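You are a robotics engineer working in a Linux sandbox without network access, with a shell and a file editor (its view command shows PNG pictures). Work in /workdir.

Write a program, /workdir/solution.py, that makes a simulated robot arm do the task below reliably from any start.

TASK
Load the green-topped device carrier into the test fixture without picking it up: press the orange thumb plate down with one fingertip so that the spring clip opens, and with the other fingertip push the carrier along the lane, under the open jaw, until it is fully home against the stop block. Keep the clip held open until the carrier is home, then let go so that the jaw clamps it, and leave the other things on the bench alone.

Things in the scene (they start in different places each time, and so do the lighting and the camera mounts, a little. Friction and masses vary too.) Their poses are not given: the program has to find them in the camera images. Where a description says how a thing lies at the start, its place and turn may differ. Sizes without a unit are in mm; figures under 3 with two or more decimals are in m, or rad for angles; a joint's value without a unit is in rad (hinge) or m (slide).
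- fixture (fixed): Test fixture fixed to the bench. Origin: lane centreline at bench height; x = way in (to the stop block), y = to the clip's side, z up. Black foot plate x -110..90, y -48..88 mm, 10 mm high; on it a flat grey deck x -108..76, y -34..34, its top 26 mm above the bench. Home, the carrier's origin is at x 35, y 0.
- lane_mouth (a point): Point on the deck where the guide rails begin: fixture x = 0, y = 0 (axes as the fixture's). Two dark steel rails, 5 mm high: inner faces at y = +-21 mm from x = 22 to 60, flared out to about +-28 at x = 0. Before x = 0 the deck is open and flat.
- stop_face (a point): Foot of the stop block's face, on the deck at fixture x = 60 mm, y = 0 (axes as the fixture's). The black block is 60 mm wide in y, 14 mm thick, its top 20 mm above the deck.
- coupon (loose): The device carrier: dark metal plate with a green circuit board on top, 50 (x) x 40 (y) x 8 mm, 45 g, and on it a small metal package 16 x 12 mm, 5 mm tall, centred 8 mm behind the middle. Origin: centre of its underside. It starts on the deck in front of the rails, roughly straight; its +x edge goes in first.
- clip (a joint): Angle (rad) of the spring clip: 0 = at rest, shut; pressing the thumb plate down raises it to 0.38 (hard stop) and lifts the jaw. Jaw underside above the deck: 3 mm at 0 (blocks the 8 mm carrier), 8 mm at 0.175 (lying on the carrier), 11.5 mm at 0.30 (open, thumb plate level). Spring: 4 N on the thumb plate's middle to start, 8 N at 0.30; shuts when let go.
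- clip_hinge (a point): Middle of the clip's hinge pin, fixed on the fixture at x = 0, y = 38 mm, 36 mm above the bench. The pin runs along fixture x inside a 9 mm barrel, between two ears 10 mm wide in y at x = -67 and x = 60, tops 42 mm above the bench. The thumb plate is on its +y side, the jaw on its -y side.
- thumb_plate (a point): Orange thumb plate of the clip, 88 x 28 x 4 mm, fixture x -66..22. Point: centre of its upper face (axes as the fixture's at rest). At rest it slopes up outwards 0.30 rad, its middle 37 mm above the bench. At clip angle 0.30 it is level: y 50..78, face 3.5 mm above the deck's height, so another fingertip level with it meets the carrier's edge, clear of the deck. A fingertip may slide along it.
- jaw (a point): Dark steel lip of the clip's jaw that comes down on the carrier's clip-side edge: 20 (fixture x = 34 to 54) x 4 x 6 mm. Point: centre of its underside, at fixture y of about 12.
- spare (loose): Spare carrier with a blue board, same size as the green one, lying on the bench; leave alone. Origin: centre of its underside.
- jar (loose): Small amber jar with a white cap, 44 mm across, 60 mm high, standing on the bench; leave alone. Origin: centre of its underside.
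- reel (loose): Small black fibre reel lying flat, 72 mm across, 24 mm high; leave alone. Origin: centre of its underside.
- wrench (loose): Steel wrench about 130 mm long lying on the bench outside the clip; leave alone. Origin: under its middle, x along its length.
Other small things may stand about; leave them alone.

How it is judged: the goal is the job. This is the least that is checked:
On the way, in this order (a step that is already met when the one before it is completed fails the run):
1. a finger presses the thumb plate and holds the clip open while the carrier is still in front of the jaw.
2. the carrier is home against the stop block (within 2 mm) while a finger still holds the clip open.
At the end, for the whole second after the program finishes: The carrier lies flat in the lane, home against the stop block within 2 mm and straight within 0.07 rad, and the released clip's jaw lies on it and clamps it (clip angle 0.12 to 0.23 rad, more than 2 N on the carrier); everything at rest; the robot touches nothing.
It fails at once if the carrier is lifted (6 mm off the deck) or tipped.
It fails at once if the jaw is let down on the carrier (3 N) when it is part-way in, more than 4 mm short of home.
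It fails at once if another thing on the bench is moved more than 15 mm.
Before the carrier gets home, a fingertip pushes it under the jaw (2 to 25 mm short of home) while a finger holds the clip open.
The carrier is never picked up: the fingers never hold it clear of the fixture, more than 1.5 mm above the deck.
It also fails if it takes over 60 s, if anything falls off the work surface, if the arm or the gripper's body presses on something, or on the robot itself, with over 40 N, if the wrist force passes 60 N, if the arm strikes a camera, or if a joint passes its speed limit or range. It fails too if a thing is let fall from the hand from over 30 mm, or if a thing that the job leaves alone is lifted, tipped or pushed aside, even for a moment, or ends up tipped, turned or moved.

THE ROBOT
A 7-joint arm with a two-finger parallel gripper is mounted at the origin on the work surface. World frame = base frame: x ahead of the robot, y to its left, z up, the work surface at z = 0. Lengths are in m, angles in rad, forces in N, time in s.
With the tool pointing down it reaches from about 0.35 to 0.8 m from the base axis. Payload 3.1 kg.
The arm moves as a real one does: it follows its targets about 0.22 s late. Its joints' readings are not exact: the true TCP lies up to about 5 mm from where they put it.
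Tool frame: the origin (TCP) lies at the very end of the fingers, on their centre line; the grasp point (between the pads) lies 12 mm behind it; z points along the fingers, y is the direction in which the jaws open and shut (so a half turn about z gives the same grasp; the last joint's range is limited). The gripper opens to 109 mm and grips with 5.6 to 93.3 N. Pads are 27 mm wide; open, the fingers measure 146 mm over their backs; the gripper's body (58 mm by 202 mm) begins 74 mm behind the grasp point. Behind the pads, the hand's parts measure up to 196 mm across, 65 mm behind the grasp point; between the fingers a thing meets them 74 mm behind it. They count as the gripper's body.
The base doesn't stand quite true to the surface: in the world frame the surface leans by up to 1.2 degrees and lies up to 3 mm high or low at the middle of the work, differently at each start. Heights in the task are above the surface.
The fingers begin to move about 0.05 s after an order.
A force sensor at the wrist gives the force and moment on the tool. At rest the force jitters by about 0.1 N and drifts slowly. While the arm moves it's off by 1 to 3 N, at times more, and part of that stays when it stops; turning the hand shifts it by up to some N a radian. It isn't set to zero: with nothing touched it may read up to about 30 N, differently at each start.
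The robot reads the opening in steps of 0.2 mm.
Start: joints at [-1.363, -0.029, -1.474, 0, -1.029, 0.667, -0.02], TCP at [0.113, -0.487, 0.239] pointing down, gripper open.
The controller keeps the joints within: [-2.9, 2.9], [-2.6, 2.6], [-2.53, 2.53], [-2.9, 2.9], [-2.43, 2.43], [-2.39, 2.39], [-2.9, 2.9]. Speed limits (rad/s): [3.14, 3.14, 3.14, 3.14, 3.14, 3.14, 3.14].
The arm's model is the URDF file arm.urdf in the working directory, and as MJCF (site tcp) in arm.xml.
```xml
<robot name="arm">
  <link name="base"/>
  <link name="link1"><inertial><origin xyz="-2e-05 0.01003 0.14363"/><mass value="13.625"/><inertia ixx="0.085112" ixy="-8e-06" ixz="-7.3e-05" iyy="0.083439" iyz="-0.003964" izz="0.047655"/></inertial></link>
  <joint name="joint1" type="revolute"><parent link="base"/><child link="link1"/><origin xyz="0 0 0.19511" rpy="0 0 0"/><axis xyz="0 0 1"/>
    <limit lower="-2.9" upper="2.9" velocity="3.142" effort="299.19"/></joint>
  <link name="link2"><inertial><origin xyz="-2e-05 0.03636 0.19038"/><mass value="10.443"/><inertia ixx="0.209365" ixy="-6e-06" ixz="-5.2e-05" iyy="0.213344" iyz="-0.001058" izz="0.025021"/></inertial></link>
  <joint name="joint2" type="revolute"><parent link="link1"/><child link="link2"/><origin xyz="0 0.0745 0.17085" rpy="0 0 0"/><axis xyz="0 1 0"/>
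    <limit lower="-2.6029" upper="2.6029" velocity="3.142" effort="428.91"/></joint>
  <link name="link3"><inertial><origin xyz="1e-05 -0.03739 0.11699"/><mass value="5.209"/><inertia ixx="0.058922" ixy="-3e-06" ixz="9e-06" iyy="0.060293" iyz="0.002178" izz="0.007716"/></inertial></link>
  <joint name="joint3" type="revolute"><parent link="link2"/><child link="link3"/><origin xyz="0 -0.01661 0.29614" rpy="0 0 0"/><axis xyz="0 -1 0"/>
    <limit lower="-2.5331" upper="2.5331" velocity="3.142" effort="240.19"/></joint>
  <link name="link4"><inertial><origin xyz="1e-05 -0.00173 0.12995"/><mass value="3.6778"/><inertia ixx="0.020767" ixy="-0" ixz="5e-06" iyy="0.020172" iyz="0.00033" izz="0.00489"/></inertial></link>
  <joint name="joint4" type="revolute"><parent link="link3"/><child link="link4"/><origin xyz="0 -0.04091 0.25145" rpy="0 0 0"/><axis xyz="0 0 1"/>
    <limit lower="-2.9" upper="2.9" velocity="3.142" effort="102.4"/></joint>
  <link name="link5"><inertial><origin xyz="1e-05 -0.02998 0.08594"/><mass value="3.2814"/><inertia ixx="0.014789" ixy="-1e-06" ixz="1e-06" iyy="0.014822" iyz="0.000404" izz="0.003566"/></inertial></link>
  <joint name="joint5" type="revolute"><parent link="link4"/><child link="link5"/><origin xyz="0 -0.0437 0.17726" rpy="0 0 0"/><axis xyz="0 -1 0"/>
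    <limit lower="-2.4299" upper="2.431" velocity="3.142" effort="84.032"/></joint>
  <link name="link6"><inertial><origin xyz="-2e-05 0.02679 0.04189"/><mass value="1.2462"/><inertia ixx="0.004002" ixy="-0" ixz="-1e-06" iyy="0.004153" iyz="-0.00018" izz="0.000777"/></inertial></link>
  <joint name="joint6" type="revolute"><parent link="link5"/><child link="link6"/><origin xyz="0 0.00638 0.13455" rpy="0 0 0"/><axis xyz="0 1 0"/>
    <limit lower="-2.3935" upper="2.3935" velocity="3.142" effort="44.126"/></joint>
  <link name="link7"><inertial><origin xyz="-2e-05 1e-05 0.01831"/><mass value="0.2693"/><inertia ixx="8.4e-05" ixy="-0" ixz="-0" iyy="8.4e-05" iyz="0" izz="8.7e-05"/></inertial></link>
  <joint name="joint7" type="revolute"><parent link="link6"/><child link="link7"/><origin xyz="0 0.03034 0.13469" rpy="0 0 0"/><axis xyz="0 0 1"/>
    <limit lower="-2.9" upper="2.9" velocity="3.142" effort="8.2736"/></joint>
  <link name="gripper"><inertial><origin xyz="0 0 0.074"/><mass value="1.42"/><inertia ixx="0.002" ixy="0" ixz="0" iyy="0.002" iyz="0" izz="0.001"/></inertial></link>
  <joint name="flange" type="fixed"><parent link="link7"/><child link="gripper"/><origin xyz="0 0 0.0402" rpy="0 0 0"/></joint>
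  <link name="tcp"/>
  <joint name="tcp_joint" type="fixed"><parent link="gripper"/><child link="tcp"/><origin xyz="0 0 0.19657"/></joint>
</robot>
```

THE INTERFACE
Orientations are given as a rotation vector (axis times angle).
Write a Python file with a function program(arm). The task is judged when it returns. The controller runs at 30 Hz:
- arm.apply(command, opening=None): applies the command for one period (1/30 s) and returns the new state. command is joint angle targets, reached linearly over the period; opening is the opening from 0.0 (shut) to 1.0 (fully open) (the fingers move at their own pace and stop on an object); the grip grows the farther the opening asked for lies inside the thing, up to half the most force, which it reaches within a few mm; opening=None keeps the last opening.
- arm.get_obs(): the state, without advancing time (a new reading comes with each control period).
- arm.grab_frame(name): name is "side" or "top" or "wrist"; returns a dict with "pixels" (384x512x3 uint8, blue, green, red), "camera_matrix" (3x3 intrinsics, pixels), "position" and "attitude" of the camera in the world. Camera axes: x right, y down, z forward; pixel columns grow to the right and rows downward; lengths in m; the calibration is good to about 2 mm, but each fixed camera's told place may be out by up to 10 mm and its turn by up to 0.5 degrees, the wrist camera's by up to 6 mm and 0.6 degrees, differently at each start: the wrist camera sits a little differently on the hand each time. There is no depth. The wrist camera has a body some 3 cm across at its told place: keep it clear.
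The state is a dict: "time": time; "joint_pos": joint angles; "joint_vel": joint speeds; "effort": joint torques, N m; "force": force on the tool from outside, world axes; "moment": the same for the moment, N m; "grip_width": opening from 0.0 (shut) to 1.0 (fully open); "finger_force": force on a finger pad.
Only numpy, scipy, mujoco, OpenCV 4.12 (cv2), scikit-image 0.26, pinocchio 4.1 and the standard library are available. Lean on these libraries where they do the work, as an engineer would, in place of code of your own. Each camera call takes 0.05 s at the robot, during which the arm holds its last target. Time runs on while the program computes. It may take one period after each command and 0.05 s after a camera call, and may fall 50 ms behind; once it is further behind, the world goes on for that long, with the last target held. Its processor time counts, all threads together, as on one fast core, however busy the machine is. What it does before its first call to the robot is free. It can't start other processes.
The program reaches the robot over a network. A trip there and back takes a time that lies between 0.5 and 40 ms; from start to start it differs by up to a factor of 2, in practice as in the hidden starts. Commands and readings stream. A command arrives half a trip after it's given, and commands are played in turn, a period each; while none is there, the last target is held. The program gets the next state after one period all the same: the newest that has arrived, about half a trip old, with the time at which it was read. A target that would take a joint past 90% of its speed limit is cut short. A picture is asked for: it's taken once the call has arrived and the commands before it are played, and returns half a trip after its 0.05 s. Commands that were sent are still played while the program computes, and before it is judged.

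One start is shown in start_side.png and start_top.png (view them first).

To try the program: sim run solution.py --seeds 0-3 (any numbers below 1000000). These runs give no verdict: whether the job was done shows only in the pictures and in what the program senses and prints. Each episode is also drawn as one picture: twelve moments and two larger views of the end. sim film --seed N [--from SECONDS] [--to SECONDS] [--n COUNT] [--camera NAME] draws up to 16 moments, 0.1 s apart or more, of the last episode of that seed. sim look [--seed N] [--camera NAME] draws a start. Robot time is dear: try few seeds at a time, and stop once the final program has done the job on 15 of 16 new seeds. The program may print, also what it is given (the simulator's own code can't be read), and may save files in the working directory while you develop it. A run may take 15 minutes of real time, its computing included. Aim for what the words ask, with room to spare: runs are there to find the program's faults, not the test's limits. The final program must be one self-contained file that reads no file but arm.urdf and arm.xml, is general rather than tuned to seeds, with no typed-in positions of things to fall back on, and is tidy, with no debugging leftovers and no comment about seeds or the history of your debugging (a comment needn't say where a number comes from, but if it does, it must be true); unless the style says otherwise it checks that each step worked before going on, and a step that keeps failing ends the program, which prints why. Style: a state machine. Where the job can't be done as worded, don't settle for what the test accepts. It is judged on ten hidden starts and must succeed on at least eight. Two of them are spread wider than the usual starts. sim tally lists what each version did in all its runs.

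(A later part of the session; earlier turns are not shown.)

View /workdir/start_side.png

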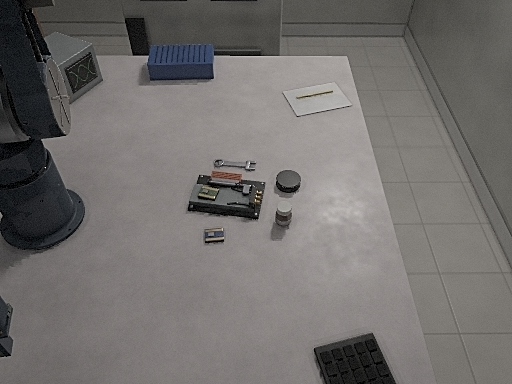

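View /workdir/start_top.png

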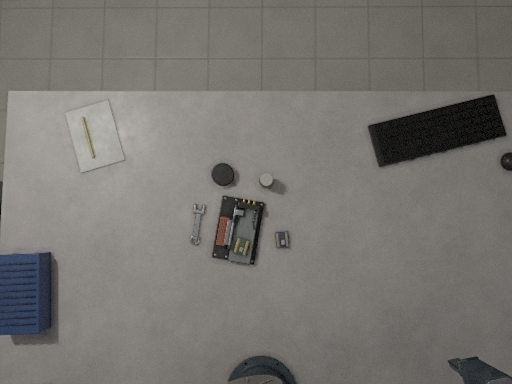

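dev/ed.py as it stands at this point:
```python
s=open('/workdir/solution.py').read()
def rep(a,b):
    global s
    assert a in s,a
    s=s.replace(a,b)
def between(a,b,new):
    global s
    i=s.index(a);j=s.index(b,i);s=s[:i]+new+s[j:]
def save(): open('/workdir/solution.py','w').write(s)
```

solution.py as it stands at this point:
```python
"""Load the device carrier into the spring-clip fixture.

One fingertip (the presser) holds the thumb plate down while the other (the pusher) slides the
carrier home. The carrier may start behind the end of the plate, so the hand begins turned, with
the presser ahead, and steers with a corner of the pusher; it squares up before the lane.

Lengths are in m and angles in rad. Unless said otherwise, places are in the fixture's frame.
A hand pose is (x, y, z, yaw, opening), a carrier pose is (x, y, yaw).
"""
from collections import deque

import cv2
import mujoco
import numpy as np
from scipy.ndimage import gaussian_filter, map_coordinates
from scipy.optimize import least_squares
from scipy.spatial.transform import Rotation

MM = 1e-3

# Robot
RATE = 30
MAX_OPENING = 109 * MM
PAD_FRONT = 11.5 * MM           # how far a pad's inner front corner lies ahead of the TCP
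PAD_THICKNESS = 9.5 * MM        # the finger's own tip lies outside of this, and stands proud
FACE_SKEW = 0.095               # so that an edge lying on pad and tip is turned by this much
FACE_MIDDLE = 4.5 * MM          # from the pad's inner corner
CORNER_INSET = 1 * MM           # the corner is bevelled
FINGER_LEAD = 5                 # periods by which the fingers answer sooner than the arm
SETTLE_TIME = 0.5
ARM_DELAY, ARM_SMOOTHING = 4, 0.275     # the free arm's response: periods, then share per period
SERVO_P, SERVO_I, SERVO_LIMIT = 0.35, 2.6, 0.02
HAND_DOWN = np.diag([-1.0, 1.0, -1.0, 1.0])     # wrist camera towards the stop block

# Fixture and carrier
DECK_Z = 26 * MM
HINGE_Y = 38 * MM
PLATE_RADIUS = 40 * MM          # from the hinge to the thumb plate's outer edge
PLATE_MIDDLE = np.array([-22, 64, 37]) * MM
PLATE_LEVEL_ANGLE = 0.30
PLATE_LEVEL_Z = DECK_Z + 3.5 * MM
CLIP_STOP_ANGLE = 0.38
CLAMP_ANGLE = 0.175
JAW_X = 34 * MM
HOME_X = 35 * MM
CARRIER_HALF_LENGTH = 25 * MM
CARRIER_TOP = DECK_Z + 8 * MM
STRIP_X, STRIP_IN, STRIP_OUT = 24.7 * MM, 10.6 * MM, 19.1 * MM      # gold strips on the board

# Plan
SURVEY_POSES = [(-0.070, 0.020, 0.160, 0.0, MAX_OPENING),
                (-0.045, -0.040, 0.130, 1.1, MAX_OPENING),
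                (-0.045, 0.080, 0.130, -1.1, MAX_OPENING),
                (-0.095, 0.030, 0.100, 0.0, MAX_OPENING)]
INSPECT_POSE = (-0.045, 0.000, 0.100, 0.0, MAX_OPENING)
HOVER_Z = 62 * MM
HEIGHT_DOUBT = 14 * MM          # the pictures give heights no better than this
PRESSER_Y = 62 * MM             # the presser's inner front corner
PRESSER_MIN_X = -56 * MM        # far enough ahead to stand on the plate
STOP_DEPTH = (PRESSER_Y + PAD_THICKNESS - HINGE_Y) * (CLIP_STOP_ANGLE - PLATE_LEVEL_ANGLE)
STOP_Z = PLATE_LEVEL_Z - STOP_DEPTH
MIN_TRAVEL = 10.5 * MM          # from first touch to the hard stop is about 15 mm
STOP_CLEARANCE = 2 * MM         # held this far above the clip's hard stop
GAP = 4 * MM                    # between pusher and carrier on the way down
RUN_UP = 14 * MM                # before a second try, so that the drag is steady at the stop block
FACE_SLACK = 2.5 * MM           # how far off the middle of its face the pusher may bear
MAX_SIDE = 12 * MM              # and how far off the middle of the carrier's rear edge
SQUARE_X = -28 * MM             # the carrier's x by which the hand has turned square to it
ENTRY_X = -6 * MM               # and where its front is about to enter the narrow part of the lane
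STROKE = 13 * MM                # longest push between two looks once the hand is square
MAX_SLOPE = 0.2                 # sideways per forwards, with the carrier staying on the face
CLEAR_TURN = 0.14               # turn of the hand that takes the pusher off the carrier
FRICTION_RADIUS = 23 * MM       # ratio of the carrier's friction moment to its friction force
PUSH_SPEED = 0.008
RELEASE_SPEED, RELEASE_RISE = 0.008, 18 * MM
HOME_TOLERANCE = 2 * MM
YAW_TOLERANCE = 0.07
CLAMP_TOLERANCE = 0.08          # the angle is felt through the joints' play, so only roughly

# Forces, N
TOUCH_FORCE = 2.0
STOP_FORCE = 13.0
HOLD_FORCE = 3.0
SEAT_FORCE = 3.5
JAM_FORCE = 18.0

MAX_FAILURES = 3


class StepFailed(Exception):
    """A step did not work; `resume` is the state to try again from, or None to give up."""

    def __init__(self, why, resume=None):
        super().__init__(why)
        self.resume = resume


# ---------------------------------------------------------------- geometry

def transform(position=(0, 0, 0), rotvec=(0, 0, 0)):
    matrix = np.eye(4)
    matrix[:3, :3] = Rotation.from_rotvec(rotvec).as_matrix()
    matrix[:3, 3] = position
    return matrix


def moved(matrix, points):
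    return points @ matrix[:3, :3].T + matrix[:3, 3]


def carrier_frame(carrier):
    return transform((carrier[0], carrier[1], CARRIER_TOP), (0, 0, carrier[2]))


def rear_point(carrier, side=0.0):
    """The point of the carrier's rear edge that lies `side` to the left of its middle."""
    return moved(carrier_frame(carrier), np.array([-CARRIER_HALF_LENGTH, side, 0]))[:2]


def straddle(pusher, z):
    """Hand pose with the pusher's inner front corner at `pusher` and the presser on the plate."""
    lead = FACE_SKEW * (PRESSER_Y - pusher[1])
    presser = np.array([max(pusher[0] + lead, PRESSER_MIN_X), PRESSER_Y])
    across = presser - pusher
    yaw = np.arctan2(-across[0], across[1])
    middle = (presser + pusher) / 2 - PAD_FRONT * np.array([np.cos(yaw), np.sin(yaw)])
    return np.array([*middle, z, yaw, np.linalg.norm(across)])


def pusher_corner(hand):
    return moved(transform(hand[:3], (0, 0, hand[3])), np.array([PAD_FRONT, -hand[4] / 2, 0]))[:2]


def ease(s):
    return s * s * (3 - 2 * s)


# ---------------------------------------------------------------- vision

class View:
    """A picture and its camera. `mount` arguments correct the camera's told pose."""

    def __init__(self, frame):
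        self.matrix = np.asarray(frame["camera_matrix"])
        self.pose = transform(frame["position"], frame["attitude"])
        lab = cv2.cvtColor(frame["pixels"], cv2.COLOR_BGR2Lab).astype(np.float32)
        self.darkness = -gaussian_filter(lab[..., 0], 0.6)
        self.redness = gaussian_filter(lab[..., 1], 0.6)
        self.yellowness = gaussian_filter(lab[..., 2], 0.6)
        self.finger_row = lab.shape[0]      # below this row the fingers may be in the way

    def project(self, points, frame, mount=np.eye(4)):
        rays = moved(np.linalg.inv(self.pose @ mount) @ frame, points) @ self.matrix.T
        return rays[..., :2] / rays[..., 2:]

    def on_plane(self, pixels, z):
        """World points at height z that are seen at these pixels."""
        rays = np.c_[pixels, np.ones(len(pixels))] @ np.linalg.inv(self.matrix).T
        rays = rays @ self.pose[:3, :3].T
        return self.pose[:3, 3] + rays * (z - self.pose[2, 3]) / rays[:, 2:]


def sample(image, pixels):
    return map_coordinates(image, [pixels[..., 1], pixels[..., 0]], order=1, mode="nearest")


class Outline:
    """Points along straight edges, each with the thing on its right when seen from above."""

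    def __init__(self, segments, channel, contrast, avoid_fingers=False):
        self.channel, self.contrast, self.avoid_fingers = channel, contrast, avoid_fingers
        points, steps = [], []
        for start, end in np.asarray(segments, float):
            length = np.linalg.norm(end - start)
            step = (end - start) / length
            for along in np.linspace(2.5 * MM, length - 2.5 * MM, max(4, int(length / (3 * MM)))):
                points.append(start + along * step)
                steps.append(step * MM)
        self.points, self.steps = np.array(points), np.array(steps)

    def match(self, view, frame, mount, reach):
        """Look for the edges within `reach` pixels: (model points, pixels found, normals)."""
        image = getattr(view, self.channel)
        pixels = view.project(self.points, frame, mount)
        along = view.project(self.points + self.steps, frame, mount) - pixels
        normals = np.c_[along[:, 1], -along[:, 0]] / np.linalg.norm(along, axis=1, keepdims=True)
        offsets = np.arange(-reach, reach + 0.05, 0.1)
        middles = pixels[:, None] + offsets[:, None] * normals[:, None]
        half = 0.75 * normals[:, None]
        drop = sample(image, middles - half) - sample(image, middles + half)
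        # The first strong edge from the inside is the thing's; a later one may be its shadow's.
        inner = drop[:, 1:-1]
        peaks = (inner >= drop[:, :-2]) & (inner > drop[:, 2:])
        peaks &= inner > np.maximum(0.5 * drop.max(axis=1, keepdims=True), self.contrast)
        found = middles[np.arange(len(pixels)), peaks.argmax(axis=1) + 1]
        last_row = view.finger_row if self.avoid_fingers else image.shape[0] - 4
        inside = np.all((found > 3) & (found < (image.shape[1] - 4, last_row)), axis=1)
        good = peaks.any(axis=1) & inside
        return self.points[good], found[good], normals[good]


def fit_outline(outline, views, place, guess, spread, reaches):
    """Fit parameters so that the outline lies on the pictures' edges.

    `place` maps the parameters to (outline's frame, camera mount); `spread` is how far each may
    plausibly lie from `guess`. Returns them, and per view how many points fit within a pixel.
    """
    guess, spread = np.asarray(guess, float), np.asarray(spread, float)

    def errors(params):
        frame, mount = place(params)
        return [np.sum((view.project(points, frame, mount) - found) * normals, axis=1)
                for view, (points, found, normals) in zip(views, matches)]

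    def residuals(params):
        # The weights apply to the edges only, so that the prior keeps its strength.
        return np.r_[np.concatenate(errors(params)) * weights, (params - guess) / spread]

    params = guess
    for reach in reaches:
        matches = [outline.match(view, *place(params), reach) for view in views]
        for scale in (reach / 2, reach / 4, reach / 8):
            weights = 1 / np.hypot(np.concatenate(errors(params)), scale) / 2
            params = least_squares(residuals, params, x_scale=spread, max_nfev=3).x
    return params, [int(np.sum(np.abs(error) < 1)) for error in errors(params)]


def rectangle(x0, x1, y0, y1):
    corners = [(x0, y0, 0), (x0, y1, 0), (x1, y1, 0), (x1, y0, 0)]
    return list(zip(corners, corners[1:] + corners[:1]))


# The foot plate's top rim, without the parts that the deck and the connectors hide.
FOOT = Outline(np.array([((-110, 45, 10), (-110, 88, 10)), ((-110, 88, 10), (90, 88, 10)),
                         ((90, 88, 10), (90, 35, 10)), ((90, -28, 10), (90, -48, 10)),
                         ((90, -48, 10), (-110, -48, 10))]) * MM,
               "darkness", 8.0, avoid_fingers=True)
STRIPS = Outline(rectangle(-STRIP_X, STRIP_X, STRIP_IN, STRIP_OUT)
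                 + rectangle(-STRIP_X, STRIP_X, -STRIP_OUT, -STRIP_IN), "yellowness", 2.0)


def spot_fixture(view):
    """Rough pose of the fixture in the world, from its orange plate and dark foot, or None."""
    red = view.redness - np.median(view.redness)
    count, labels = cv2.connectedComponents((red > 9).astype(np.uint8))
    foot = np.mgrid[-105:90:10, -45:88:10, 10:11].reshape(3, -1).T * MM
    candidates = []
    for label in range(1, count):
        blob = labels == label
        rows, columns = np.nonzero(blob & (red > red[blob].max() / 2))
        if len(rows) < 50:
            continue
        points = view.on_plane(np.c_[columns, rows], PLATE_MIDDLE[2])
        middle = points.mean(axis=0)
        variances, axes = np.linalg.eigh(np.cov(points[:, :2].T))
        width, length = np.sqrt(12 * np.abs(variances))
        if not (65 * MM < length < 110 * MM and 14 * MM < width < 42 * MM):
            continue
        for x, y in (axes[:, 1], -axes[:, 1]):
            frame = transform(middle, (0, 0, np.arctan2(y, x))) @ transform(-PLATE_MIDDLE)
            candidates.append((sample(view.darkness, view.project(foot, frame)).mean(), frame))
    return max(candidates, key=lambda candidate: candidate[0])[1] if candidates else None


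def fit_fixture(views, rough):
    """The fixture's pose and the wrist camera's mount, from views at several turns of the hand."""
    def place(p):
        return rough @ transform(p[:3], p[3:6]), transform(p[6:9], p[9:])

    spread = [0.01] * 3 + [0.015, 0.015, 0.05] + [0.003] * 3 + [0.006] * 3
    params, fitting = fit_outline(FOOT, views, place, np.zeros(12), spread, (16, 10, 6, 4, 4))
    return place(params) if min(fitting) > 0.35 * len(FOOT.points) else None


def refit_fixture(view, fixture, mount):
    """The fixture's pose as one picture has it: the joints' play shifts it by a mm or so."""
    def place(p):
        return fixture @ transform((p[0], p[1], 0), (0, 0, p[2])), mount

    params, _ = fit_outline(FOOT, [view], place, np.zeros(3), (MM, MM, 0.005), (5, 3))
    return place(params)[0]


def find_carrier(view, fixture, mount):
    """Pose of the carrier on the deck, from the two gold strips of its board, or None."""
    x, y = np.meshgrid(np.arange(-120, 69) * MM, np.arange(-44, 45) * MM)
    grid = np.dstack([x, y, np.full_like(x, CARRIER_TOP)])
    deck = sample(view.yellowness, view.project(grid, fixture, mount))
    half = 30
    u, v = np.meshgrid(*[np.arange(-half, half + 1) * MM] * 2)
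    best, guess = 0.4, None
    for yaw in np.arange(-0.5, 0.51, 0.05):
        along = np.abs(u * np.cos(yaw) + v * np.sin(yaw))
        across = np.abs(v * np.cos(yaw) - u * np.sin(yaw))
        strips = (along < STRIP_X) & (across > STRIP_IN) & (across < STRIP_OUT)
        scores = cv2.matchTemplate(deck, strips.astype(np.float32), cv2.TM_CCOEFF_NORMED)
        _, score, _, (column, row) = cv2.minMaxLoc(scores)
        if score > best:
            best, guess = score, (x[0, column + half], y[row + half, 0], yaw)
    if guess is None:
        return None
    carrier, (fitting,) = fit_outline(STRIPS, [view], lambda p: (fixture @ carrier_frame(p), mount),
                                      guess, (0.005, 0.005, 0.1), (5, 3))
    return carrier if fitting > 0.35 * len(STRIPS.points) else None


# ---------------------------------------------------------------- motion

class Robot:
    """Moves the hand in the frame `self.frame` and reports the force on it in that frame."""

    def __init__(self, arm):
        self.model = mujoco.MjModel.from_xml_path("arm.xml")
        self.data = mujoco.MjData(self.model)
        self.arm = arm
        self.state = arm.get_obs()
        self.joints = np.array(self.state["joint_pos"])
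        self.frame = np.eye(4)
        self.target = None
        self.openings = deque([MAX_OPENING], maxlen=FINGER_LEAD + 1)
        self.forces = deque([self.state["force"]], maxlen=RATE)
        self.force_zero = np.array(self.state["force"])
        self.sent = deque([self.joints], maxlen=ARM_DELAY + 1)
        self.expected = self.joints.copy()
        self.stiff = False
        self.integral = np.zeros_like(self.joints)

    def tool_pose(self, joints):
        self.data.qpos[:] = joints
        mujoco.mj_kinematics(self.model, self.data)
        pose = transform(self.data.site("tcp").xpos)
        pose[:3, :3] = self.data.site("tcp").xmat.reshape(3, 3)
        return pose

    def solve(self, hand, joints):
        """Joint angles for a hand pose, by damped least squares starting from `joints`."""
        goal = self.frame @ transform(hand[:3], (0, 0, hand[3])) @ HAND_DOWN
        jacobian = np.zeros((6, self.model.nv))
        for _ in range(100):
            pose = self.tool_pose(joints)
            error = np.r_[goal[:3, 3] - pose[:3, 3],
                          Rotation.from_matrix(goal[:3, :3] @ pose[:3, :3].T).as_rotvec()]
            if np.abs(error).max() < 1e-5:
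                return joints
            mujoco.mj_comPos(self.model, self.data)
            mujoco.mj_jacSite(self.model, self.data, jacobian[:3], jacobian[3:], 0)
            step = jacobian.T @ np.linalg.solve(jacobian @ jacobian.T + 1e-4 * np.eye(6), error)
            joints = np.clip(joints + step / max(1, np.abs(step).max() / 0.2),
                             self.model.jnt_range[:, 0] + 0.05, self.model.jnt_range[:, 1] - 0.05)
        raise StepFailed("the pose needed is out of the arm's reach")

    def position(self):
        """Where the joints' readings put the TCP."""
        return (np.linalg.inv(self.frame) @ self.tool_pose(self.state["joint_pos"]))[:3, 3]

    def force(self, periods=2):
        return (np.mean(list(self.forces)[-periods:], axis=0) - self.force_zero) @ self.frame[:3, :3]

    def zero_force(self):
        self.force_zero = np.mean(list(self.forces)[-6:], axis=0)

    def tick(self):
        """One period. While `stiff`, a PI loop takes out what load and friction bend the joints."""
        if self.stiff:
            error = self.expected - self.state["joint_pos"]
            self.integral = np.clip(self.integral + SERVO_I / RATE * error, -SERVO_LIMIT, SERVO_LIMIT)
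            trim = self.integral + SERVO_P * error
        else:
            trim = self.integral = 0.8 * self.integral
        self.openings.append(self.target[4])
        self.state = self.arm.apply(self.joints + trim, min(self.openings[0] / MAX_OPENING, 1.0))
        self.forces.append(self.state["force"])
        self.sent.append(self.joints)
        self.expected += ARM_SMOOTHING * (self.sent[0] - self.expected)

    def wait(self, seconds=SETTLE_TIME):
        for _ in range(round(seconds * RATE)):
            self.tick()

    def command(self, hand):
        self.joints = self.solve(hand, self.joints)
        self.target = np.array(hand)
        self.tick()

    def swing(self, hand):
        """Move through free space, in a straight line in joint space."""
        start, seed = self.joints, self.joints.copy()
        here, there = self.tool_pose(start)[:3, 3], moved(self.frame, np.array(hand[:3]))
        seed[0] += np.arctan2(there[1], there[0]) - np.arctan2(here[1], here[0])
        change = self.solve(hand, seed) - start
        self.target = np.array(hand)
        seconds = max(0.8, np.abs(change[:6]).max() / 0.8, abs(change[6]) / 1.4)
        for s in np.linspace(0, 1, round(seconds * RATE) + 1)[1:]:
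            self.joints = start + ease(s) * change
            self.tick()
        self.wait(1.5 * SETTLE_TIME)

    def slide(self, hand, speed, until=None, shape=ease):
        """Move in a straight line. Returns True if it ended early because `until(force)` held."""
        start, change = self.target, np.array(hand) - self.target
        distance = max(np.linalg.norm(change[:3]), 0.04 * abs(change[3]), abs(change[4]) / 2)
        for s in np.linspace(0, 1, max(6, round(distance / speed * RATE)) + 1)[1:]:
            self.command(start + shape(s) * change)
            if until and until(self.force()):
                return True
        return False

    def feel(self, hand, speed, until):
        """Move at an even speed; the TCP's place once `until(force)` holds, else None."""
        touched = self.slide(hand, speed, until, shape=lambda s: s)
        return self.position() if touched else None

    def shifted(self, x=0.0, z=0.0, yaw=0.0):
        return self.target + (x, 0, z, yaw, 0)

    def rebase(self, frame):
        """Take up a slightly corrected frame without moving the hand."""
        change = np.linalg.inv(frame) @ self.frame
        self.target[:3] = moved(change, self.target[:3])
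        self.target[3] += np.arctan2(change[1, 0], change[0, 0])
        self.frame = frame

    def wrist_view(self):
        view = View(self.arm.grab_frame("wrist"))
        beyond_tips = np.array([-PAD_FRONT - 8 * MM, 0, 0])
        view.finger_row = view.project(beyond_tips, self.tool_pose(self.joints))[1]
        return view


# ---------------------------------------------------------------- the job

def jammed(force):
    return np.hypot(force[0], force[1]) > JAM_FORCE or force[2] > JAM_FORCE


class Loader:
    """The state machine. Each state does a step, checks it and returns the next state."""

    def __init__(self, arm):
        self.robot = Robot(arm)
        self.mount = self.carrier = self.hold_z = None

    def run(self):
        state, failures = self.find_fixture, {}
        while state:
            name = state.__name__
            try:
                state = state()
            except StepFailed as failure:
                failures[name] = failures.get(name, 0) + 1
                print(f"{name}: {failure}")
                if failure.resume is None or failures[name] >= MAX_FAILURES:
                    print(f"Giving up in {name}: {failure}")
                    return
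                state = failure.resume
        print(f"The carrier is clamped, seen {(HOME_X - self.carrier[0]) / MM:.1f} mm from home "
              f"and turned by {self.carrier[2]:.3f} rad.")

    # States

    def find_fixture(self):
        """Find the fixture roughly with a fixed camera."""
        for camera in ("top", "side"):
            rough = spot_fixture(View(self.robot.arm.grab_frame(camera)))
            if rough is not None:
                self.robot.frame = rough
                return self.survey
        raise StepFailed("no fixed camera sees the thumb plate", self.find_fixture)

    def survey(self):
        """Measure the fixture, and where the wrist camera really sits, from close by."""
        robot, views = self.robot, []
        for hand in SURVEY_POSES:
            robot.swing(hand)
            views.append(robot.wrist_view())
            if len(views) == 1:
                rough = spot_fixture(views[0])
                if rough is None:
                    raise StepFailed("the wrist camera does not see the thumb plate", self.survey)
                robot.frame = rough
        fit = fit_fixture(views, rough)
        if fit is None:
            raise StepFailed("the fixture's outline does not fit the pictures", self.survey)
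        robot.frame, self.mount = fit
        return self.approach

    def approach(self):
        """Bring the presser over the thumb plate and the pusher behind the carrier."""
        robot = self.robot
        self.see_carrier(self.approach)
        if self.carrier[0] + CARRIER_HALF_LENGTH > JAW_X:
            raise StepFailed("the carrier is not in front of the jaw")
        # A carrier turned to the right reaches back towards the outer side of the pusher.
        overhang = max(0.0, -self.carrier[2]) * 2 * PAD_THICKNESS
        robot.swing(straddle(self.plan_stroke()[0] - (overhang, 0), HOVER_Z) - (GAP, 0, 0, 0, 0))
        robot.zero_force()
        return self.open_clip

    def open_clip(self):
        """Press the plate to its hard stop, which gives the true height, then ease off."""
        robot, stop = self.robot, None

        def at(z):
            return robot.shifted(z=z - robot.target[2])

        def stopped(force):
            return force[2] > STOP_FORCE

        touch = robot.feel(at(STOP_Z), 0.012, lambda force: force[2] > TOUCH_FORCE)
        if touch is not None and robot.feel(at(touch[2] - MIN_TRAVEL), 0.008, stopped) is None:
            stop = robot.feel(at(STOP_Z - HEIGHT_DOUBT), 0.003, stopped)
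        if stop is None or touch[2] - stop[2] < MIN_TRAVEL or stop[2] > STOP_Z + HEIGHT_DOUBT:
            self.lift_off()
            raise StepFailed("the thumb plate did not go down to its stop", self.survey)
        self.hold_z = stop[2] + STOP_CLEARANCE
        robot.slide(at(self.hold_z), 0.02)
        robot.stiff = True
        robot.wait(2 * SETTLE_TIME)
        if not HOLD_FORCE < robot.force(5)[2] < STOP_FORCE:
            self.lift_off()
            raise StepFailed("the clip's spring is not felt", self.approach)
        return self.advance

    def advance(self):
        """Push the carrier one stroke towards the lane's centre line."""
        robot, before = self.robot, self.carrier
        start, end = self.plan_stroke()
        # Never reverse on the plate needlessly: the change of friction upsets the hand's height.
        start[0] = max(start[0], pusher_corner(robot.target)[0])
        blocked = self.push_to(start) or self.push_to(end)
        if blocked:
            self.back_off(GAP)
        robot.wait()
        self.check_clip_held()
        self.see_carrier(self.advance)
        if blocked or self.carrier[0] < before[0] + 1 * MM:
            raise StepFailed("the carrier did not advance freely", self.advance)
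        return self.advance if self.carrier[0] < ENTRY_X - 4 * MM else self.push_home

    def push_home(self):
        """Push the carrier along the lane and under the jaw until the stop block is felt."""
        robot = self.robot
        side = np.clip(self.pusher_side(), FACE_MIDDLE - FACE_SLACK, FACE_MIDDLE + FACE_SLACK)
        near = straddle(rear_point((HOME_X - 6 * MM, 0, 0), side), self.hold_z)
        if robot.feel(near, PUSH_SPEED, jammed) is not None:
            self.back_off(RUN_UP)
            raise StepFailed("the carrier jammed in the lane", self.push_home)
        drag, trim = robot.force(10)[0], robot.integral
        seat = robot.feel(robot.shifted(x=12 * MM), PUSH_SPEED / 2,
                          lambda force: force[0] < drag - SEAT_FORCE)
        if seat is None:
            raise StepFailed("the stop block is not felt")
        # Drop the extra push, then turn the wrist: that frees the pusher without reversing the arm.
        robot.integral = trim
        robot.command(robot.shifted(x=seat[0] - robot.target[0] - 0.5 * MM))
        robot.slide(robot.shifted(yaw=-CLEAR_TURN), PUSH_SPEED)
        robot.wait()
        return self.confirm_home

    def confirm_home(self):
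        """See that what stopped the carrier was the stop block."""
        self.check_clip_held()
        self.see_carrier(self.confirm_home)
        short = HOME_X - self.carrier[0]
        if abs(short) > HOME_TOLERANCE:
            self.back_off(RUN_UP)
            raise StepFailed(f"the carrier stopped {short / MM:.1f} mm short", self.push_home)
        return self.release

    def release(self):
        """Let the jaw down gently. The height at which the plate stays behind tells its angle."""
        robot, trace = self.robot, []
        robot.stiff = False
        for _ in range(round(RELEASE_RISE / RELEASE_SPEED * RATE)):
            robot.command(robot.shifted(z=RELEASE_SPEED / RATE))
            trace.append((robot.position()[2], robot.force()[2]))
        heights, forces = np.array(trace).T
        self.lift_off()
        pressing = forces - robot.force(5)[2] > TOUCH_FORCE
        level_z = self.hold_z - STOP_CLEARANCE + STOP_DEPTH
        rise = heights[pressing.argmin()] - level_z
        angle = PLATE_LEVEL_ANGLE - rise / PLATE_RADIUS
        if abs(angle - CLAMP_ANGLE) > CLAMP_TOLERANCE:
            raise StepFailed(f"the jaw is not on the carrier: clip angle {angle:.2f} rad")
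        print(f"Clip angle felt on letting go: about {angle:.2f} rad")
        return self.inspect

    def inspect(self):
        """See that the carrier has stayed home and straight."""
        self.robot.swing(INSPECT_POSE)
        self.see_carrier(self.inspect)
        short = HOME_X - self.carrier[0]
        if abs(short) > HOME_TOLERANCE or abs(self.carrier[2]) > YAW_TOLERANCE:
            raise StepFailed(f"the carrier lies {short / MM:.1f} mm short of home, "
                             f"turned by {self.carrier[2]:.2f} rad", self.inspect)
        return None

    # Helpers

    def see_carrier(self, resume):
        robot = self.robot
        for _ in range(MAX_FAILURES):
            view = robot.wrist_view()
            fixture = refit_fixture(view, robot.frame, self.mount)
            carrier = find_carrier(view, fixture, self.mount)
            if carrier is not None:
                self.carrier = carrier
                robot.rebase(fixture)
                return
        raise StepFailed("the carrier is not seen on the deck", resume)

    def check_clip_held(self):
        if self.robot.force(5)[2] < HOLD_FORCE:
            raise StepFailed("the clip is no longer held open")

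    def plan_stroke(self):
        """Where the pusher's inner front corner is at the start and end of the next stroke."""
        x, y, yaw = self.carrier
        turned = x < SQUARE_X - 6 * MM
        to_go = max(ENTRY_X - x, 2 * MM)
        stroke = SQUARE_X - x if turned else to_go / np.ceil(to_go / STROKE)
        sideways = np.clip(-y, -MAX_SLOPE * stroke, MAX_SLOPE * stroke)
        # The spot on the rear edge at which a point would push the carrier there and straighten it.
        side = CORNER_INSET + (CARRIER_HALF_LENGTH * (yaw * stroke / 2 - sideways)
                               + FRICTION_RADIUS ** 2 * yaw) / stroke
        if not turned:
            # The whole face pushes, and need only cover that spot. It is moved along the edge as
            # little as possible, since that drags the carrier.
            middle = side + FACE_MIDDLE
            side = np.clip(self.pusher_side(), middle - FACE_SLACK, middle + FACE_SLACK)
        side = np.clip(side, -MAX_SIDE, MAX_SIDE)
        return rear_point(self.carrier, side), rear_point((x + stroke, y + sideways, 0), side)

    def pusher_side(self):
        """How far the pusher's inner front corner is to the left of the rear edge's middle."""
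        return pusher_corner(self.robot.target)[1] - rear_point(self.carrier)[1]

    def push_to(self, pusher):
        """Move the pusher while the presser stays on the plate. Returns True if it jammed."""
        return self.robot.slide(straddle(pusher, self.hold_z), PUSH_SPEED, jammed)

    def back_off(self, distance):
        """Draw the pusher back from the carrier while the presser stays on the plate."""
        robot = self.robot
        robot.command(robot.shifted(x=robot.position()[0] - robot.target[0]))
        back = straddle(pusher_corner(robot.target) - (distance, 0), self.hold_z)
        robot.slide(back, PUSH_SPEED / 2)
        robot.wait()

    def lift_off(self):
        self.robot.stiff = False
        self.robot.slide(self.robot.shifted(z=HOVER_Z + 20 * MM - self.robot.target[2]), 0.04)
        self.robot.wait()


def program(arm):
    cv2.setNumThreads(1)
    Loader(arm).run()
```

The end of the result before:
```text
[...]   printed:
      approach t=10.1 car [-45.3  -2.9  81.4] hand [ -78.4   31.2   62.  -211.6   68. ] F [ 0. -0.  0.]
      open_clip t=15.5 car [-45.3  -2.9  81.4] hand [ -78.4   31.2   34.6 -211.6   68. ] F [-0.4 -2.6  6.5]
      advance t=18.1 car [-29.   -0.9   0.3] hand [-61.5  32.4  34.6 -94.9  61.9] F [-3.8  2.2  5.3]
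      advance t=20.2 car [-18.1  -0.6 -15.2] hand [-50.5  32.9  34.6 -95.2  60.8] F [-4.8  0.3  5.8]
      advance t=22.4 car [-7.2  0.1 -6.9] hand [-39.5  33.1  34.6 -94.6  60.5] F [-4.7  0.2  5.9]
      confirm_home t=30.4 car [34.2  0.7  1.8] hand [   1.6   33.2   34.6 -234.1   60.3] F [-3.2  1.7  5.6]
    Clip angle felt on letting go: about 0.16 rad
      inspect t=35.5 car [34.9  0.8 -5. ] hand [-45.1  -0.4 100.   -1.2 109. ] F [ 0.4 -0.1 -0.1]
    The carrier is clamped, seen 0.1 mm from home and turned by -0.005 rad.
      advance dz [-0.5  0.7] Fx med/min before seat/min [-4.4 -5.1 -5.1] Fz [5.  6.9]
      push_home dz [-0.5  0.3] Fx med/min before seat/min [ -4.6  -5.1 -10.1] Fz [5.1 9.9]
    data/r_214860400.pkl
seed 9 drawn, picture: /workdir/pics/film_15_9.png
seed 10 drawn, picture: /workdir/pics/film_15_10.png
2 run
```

```bash
cd /workdir; PYTHONPATH=dev python - <<'E'
from ed import *
rep("# the pictures give heights no better than this","# allowance for error in the heights that the pictures give")
rep('''        return (np.mean(list(self.forces)[-periods:], axis=0) - self.force_zero) @ self.frame[:3, :3]
''','''        mean = np.mean(list(self.forces)[-periods:], axis=0)
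        return (mean - self.force_zero) @ self.frame[:3, :3]
''')
rep('''            self.integral = np.clip(self.integral + SERVO_I / RATE * error, -SERVO_LIMIT, SERVO_LIMIT)
''','''            self.integral = (self.integral + SERVO_I / RATE * error).clip(-SERVO_LIMIT, SERVO_LIMIT)
''')
rep("# the corner is bevelled","# that corner bears a little outside of the pad's inner face")
save()
E
cat > dev/reach.py <<'E'
import sys; sys.path.insert(0,'.')
from solution import *
class A:
    def __init__(s): s.q=np.array([-1.363,-.029,-1.474,0,-1.029,.667,-.02]); s.log=[]
    def get_obs(s): return dict(joint_pos=s.q,force=np.zeros(3))
    def apply(s,q,o): s.q=q; s.log.append(q); return s.get_obs()
for x in (.42,.55,.72):
  for y in (-.25,0,.25):
    out=[]
    for yaw in (-1,0,1):
        a=A(); r=Robot(a); r.frame=transform((x,y,0),(0,0,yaw))
        try:
            r.swing(SURVEY_POSES[0]); zmin=min(r.tool_pose(q)[2,3] for q in a.log)
            for h in SURVEY_POSES[1:]+[straddle(np.array([-.095,0]),.062),straddle(np.array([.01,0]),.03),INSPECT_POSE]: r.swing(h)
            Q=np.array(a.log); out.append('z%.2f margin %.2f v %.1f'%(zmin,(r.model.jnt_range[:,1]-abs(Q).max(0)).min(),abs(np.diff(Q,axis=0)).max()*30))
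        except StepFailed as e: out.append('FAIL')
    print(x,y,out)
E
python dev/reach.py
cat solution.py dev/tail.py > dev/inject.py; cat >> dev/inject.py <<'E'
_ph=Loader.push_home; _n=[0]
def push_home(self):
    global jammed
    _n[0]+=1; keep=jammed
    if _n[0]==1: jammed=lambda f: self.robot.position()[0]>-0.015
    try: return _ph(self)
    finally: jammed=keep
Loader.push_home=push_home
_ch=Loader.confirm_home; _m=[0]
def confirm_home(self):
    global HOME_TOLERANCE
    _m[0]+=1; HOME_TOLERANCE=-1 if _m[0]==1 else 2e-3
    return _ch(self)
Loader.confirm_home=confirm_home
E
sim run dev/inject.py --seeds 11
```

```text
0.42 -0.25 ['z0.16 margin 0.63 v 2.1', 'z0.16 margin 0.52 v 2.1', 'z0.16 margin 0.16 v 2.1']
0.42 0 ['z0.16 margin 0.53 v 2.1', 'z0.16 margin 0.37 v 2.1', 'z0.16 margin 0.39 v 2.1']
0.42 0.25 ['z0.16 margin 0.20 v 2.1', 'z0.16 margin 0.64 v 2.1', 'z0.16 margin 0.52 v 2.1']
0.55 -0.25 ['z0.16 margin 0.99 v 2.1', 'z0.16 margin 0.85 v 2.1', 'z0.16 margin 0.28 v 2.1']
0.55 0 ['z0.16 margin 0.68 v 2.1', 'z0.16 margin 0.72 v 2.1', 'z0.16 margin 0.68 v 2.1']
0.55 0.25 ['z0.16 margin 0.31 v 2.1', 'z0.16 margin 0.95 v 2.1', 'z0.16 margin 0.85 v 2.1']
0.72 -0.25 ['z0.16 margin 1.03 v 2.1', 'z0.16 margin 1.06 v 2.1', 'z0.16 margin 0.39 v 2.1']
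0.72 0 ['z0.16 margin 0.71 v 2.1', 'z0.16 margin 1.06 v 2.1', 'z0.16 margin 0.70 v 2.1']
0.72 0.25 ['z0.16 margin 0.40 v 2.1', 'z0.16 margin 1.06 v 2.1', 'z0.16 margin 1.04 v 2.1']
seed 11: ran (54.54 s, 0.31 s of it while the program computed)
  peaks (forces smoothed over 0.04 s; joint_speed as a share of its limit): {'wrist_N': 16.55, 'joint_speed': 0.65}
  printed:
      approach t=10.2 car [-56.5   3.4 -93.6] hand [ -83.9   39.4   62.  -455.9   61.5] F [ 0. -0.  0.]
      open_clip t=15.9 car [-56.5   3.4 -93.6] hand [ -83.9   39.4   33.7 -455.9   61.5] F [-0.7 -1.3  6.6]
      advance t=19.3 car [-28.4   1.1   4.9] hand [-61.5  32.8  33.7 -96.9  61.2] F [-3.3  3.5  5.2]
      advance t=21.6 car [-18.2   1.6 -16.1] hand [-50.8  35.1  33.7 -94.9  56.5] F [-5.3 -0.1  6.2]
      advance t=23.8 car [-7.   1.3  5.2] hand [-39.6  34.8  33.7 -94.5  56.9] F [-5.3  1.3  5.7]
    push_home: the carrier jammed in the lane
      confirm_home t=42.8 car [34.  -0.7 -3.4] hand [-15.8  33.3  33.7 -94.7  59.8] F [ 5.6 -0.   6.3]
    confirm_home: the carrier stopped 1.0 mm short
      confirm_home t=47.9 car [34.  -0.7 -4.3] hand [   1.2   33.6   33.7 -234.3   59.2] F [-3.3  1.3  5.9]
    Clip angle felt on letting go: about 0.15 rad
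      inspect t=53.1 car [35.  -0.8 -0.3] hand [-44.8  -0.2 100.    0.  109. ] F [0.2 0.2 0.1]
    The carrier is clamped, seen 0.0 mm from home and turned by -0.000 rad.
      advance dz [-1.   0.9] Fx med/min before seat/min [-4.9 -6.4 -6.4] Fz [4.9 7. ]
      push_home dz [-1.3  1.2] Fx med/min before seat/min [ -5.   -9.9 -12. ] Fz [ 5.3 11.7]
    data/r_214933580.pkl
seed 11 drawn, picture: /workdir/pics/film_16_11.png
1 run
```

```bash
cd /workdir; sim run solution.py --seeds 100-103 && sim run solution.py --seeds 104-107
```

```text
seed 100: ran (36.8 s, 0.15 s of it while the program computed)
  peaks (forces smoothed over 0.04 s; joint_speed as a share of its limit): {'wrist_N': 16.01, 'joint_speed': 0.65}
  printed:
    Clip angle felt on letting go: about 0.16 rad
    The carrier is clamped, seen -0.1 mm from home and turned by -0.003 rad.
seed 101: ran (38.64 s, 0.14 s of it while the program computed)
  peaks (forces smoothed over 0.04 s; joint_speed as a share of its limit): {'wrist_N': 15.71, 'joint_speed': 0.65}
  printed:
    Clip angle felt on letting go: about 0.13 rad
    The carrier is clamped, seen 0.2 mm from home and turned by -0.005 rad.
seed 102: ran (36.92 s, 0.15 s of it while the program computed)
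  peaks (forces smoothed over 0.04 s; joint_speed as a share of its limit): {'wrist_N': 16.11, 'joint_speed': 0.66}
  printed:
    Clip angle felt on letting go: about 0.16 rad
    The carrier is clamped, seen -0.4 mm from home and turned by -0.001 rad.
seed 103: ran (35.87 s, 0.15 s of it while the program computed)
  peaks (forces smoothed over 0.04 s; joint_speed as a share of its limit): {'wrist_N': 16.65, 'joint_speed': 0.65}
  printed:
    Clip angle felt on letting go: about 0.14 rad
    The carrier is clamped, seen 0.2 mm from home and turned by 0.002 rad.
seed 100 drawn, picture: /workdir/pics/film_20_100.png
seed 101 drawn, picture: /workdir/pics/film_20_101.png
seed 102 drawn, picture: /workdir/pics/film_20_102.png
seed 103 drawn, picture: /workdir/pics/film_20_103.png
4 run
seed 104: ran (38.12 s, 0.14 s of it while the program computed)
  peaks (forces smoothed over 0.04 s; joint_speed as a share of its limit): {'wrist_N': 16.3, 'joint_speed': 0.65}
  printed:
    Clip angle felt on letting go: about 0.15 rad
    The carrier is clamped, seen -0.1 mm from home and turned by -0.004 rad.
seed 105: ran (37.79 s, 0.15 s of it while the program computed)
  peaks (forces smoothed over 0.04 s; joint_speed as a share of its limit): {'wrist_N': 15.62, 'joint_speed': 0.65}
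  printed:
    Clip angle felt on letting go: about 0.20 rad
    The carrier is clamped, seen 0.0 mm from home and turned by 0.013 rad.
seed 106: ran (37.35 s, 0.14 s of it while the program computed)
  peaks (forces smoothed over 0.04 s; joint_speed as a share of its limit): {'wrist_N': 16.15, 'joint_speed': 0.65}
  printed:
    Clip angle felt on letting go: about 0.14 rad
    The carrier is clamped, seen 0.2 mm from home and turned by -0.010 rad.
seed 107: ran (37.08 s, 0.16 s of it while the program computed)
  peaks (forces smoothed over 0.04 s; joint_speed as a share of its limit): {'wrist_N': 16.42, 'joint_speed': 0.66}
  printed:
    Clip angle felt on letting go: about 0.15 rad
    The carrier is clamped, seen 0.3 mm from home and turned by -0.007 rad.
seed 104 drawn, picture: /workdir/pics/film_24_104.png
seed 105 drawn, picture: /workdir/pics/film_24_105.png
seed 106 drawn, picture: /workdir/pics/film_24_106.png
seed 107 drawn, picture: /workdir/pics/film_24_107.png
4 run
```

```bash
cd /workdir; sim run solution.py --seeds 108-111 && sim run solution.py --seeds 112-115; python - <<'E'
import cv2,glob,numpy as np
ims=[]
for s in range(100,116):
    a=cv2.imread(glob.glob(f'pics/film_*_{s}.png')[0]); ims.append(cv2.resize(a[675:1005,60:560],None,fx=.9,fy=.9))
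cv2.imwrite('pics/z.png',np.vstack([np.hstack(ims[i:i+4]) for i in range(0,16,4)]))
E
sim tally | tail -25
```

View /workdir/pics/z.png

```text
seed 108: ran (37.42 s, 0.15 s of it while the program computed)
  peaks (forces smoothed over 0.04 s; joint_speed as a share of its limit): {'wrist_N': 16.67, 'joint_speed': 0.65}
  printed:
    Clip angle felt on letting go: about 0.17 rad
    The carrier is clamped, seen -1.3 mm from home and turned by -0.005 rad.
seed 109: ran (38.12 s, 0.15 s of it while the program computed)
  peaks (forces smoothed over 0.04 s; joint_speed as a share of its limit): {'wrist_N': 15.46, 'joint_speed': 0.65}
  printed:
    Clip angle felt on letting go: about 0.16 rad
    The carrier is clamped, seen -0.0 mm from home and turned by -0.009 rad.
seed 110: ran (38.33 s, 0.16 s of it while the program computed)
  peaks (forces smoothed over 0.04 s; joint_speed as a share of its limit): {'wrist_N': 16.32, 'joint_speed': 0.65}
  printed:
    Clip angle felt on letting go: about 0.15 rad
    The carrier is clamped, seen -0.1 mm from home and turned by -0.010 rad.
seed 111: ran (36.54 s, 0.15 s of it while the program computed)
  peaks (forces smoothed over 0.04 s; joint_speed as a share of its limit): {'wrist_N': 15.12, 'joint_speed': 0.66}
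  printed:
    Clip angle felt on letting go: about 0.14 rad
    The carrier is clamped, seen 0.3 mm from home and turned by -0.003 rad.
seed 108 drawn, picture: /workdir/pics/film_28_108.png
seed 109 drawn, picture: /workdir/pics/film_28_109.png
seed 110 drawn, picture: /workdir/pics/film_28_110.png
seed 111 drawn, picture: /workdir/pics/film_28_111.png
4 run
seed 112: ran (38.93 s, 0.15 s of it while the program computed)
  peaks (forces smoothed over 0.04 s; joint_speed as a share of its limit): {'wrist_N': 16.4, 'joint_speed': 0.65}
  printed:
    Clip angle felt on letting go: about 0.17 rad
    The carrier is clamped, seen 0.4 mm from home and turned by -0.003 rad.
seed 113: ran (38.73 s, 0.14 s of it while the program computed)
  peaks (forces smoothed over 0.04 s; joint_speed as a share of its limit): {'wrist_N': 15.94, 'joint_speed': 0.65}
  printed:
    Clip angle felt on letting go: about 0.13 rad
    The carrier is clamped, seen 0.3 mm from home and turned by -0.016 rad.
seed 114: ran (37.78 s, 0.15 s of it while the program computed)
  peaks (forces smoothed over 0.04 s; joint_speed as a share of its limit): {'wrist_N': 17.13, 'joint_speed': 0.65}
  printed:
    Clip angle felt on letting go: about 0.16 rad
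    The carrier is clamped, seen 0.6 mm from home and turned by -0.000 rad.
seed 115: ran (37.8 s, 0.14 s of it while the program computed)
  peaks (forces smoothed over 0.04 s; joint_speed as a share of its limit): {'wrist_N': 16.05, 'joint_speed': 0.65}
  printed:
    Clip angle felt on letting go: about 0.15 rad
    The carrier is clamped, seen -0.2 mm from home and turned by -0.018 rad.
seed 112 drawn, picture: /workdir/pics/film_32_112.png
seed 113 drawn, picture: /workdir/pics/film_32_113.png
seed 114 drawn, picture: /workdir/pics/film_32_114.png
seed 115 drawn, picture: /workdir/pics/film_32_115.png
4 run
version 1, dev/explore.py: 1 runs, on seeds 1; peak wrist force 2 N, highest fall 0 mm, largest shift of a thing to be left alone 0 mm
version 2, dev/logged.py: 1 runs, on seeds 1; peak wrist force 31 N, highest fall 0 mm, largest shift of a thing to be left alone 0 mm
version 3, dev/logged.py: 1 runs, on seeds 1; peak wrist force 17 N, highest fall 0 mm, largest shift of a thing to be left alone 0 mm
version 4, dev/logged.py: 2 runs, on seeds 2-3; peak wrist force 19 N, highest fall 0 mm, largest shift of a thing to be left alone 0 mm
version 5, dev/logged.py: 2 runs, on seeds 3-4; peak wrist force 17 N, highest fall 0 mm, largest shift of a thing to be left alone 0 mm
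version 6, dev/logged.py: 4 runs, on seeds 5-8; peak wrist force 16 N, highest fall 0 mm, largest shift of a thing to be left alone 0 mm
version 7, dev/logged.py: 4 runs, on seeds 6-7,9-10; peak wrist force 17 N, highest fall 0 mm, largest shift of a thing to be left alone 0 mm
version 8, dev/inject.py: 1 runs, on seeds 11; peak wrist force 17 N, highest fall 0 mm, largest shift of a thing to be left alone 0 mm
version 9, solution.py as it stands: 16 runs, on seeds 100-115; peak wrist force 17 N, highest fall 0 mm, largest shift of a thing to be left alone 0 mm
```

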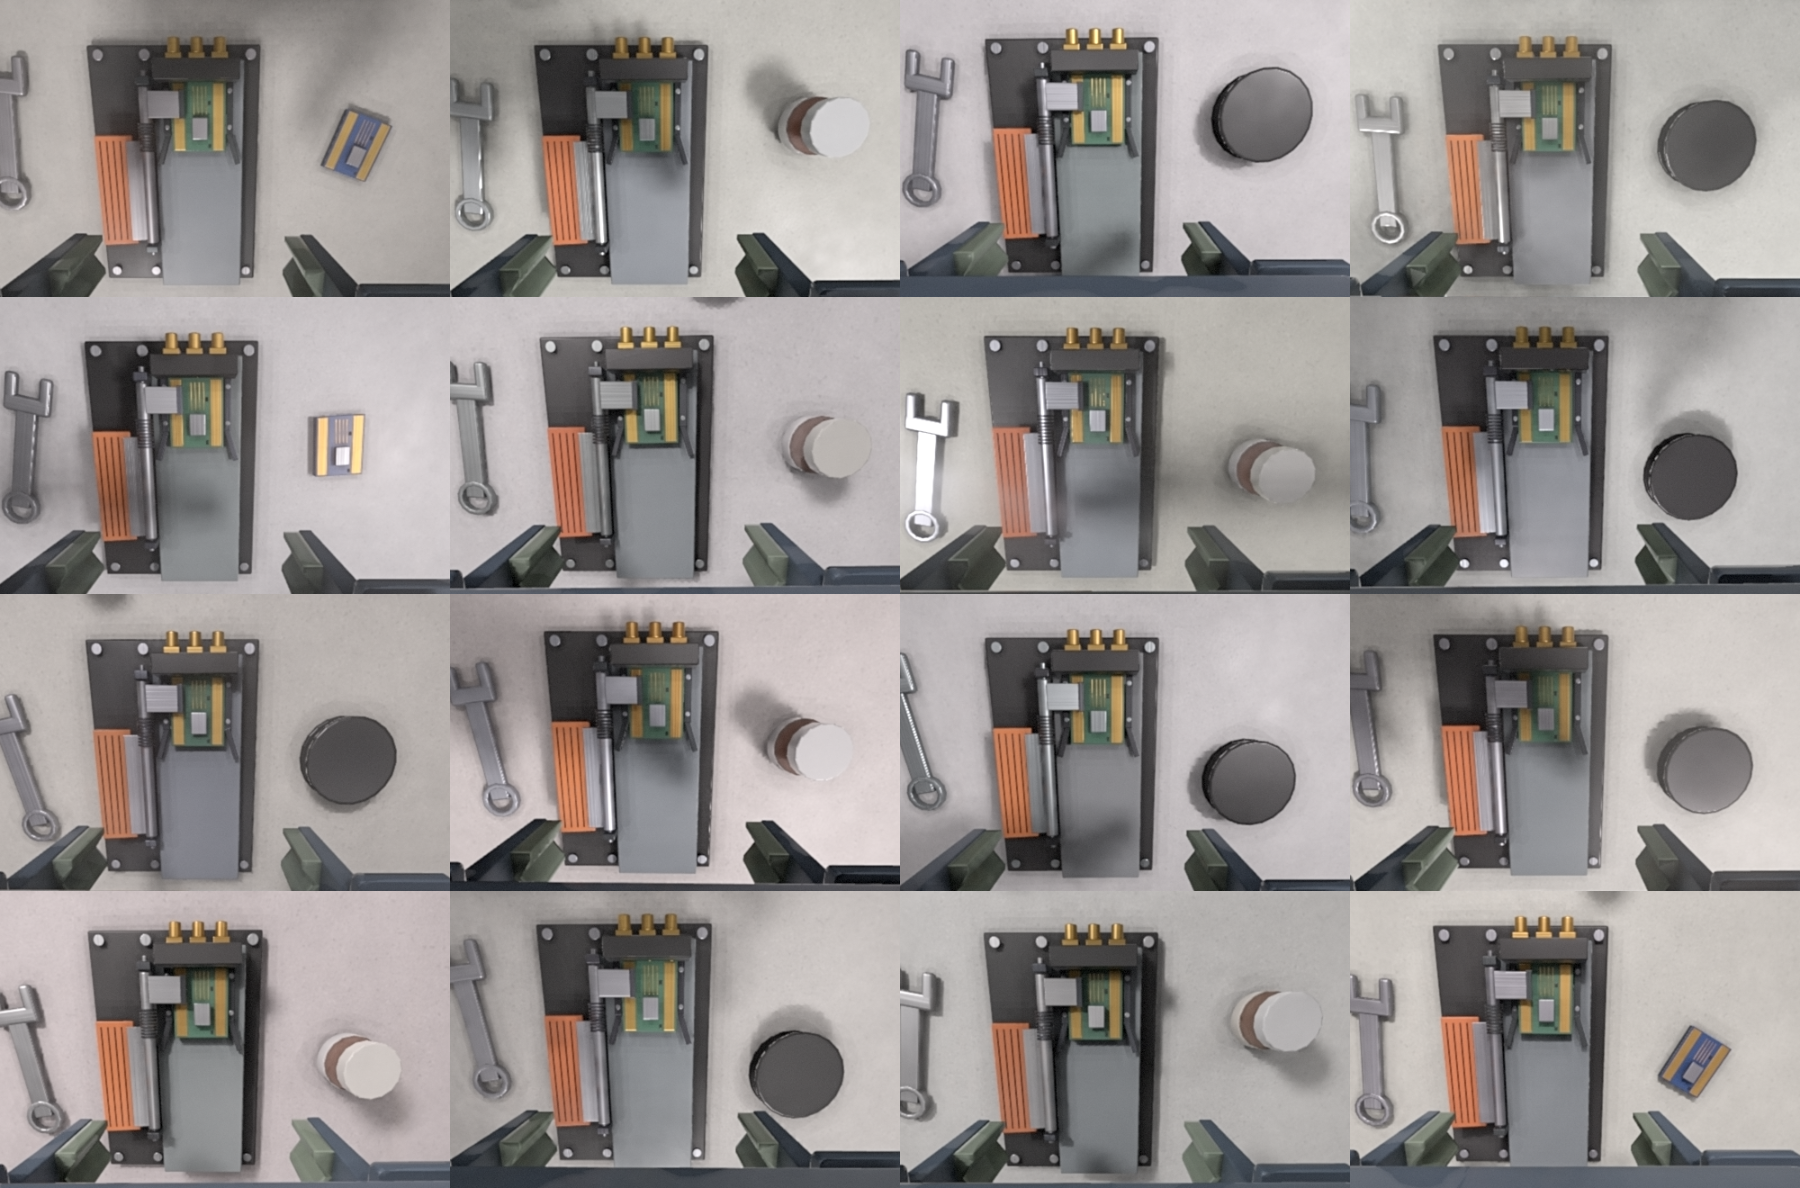

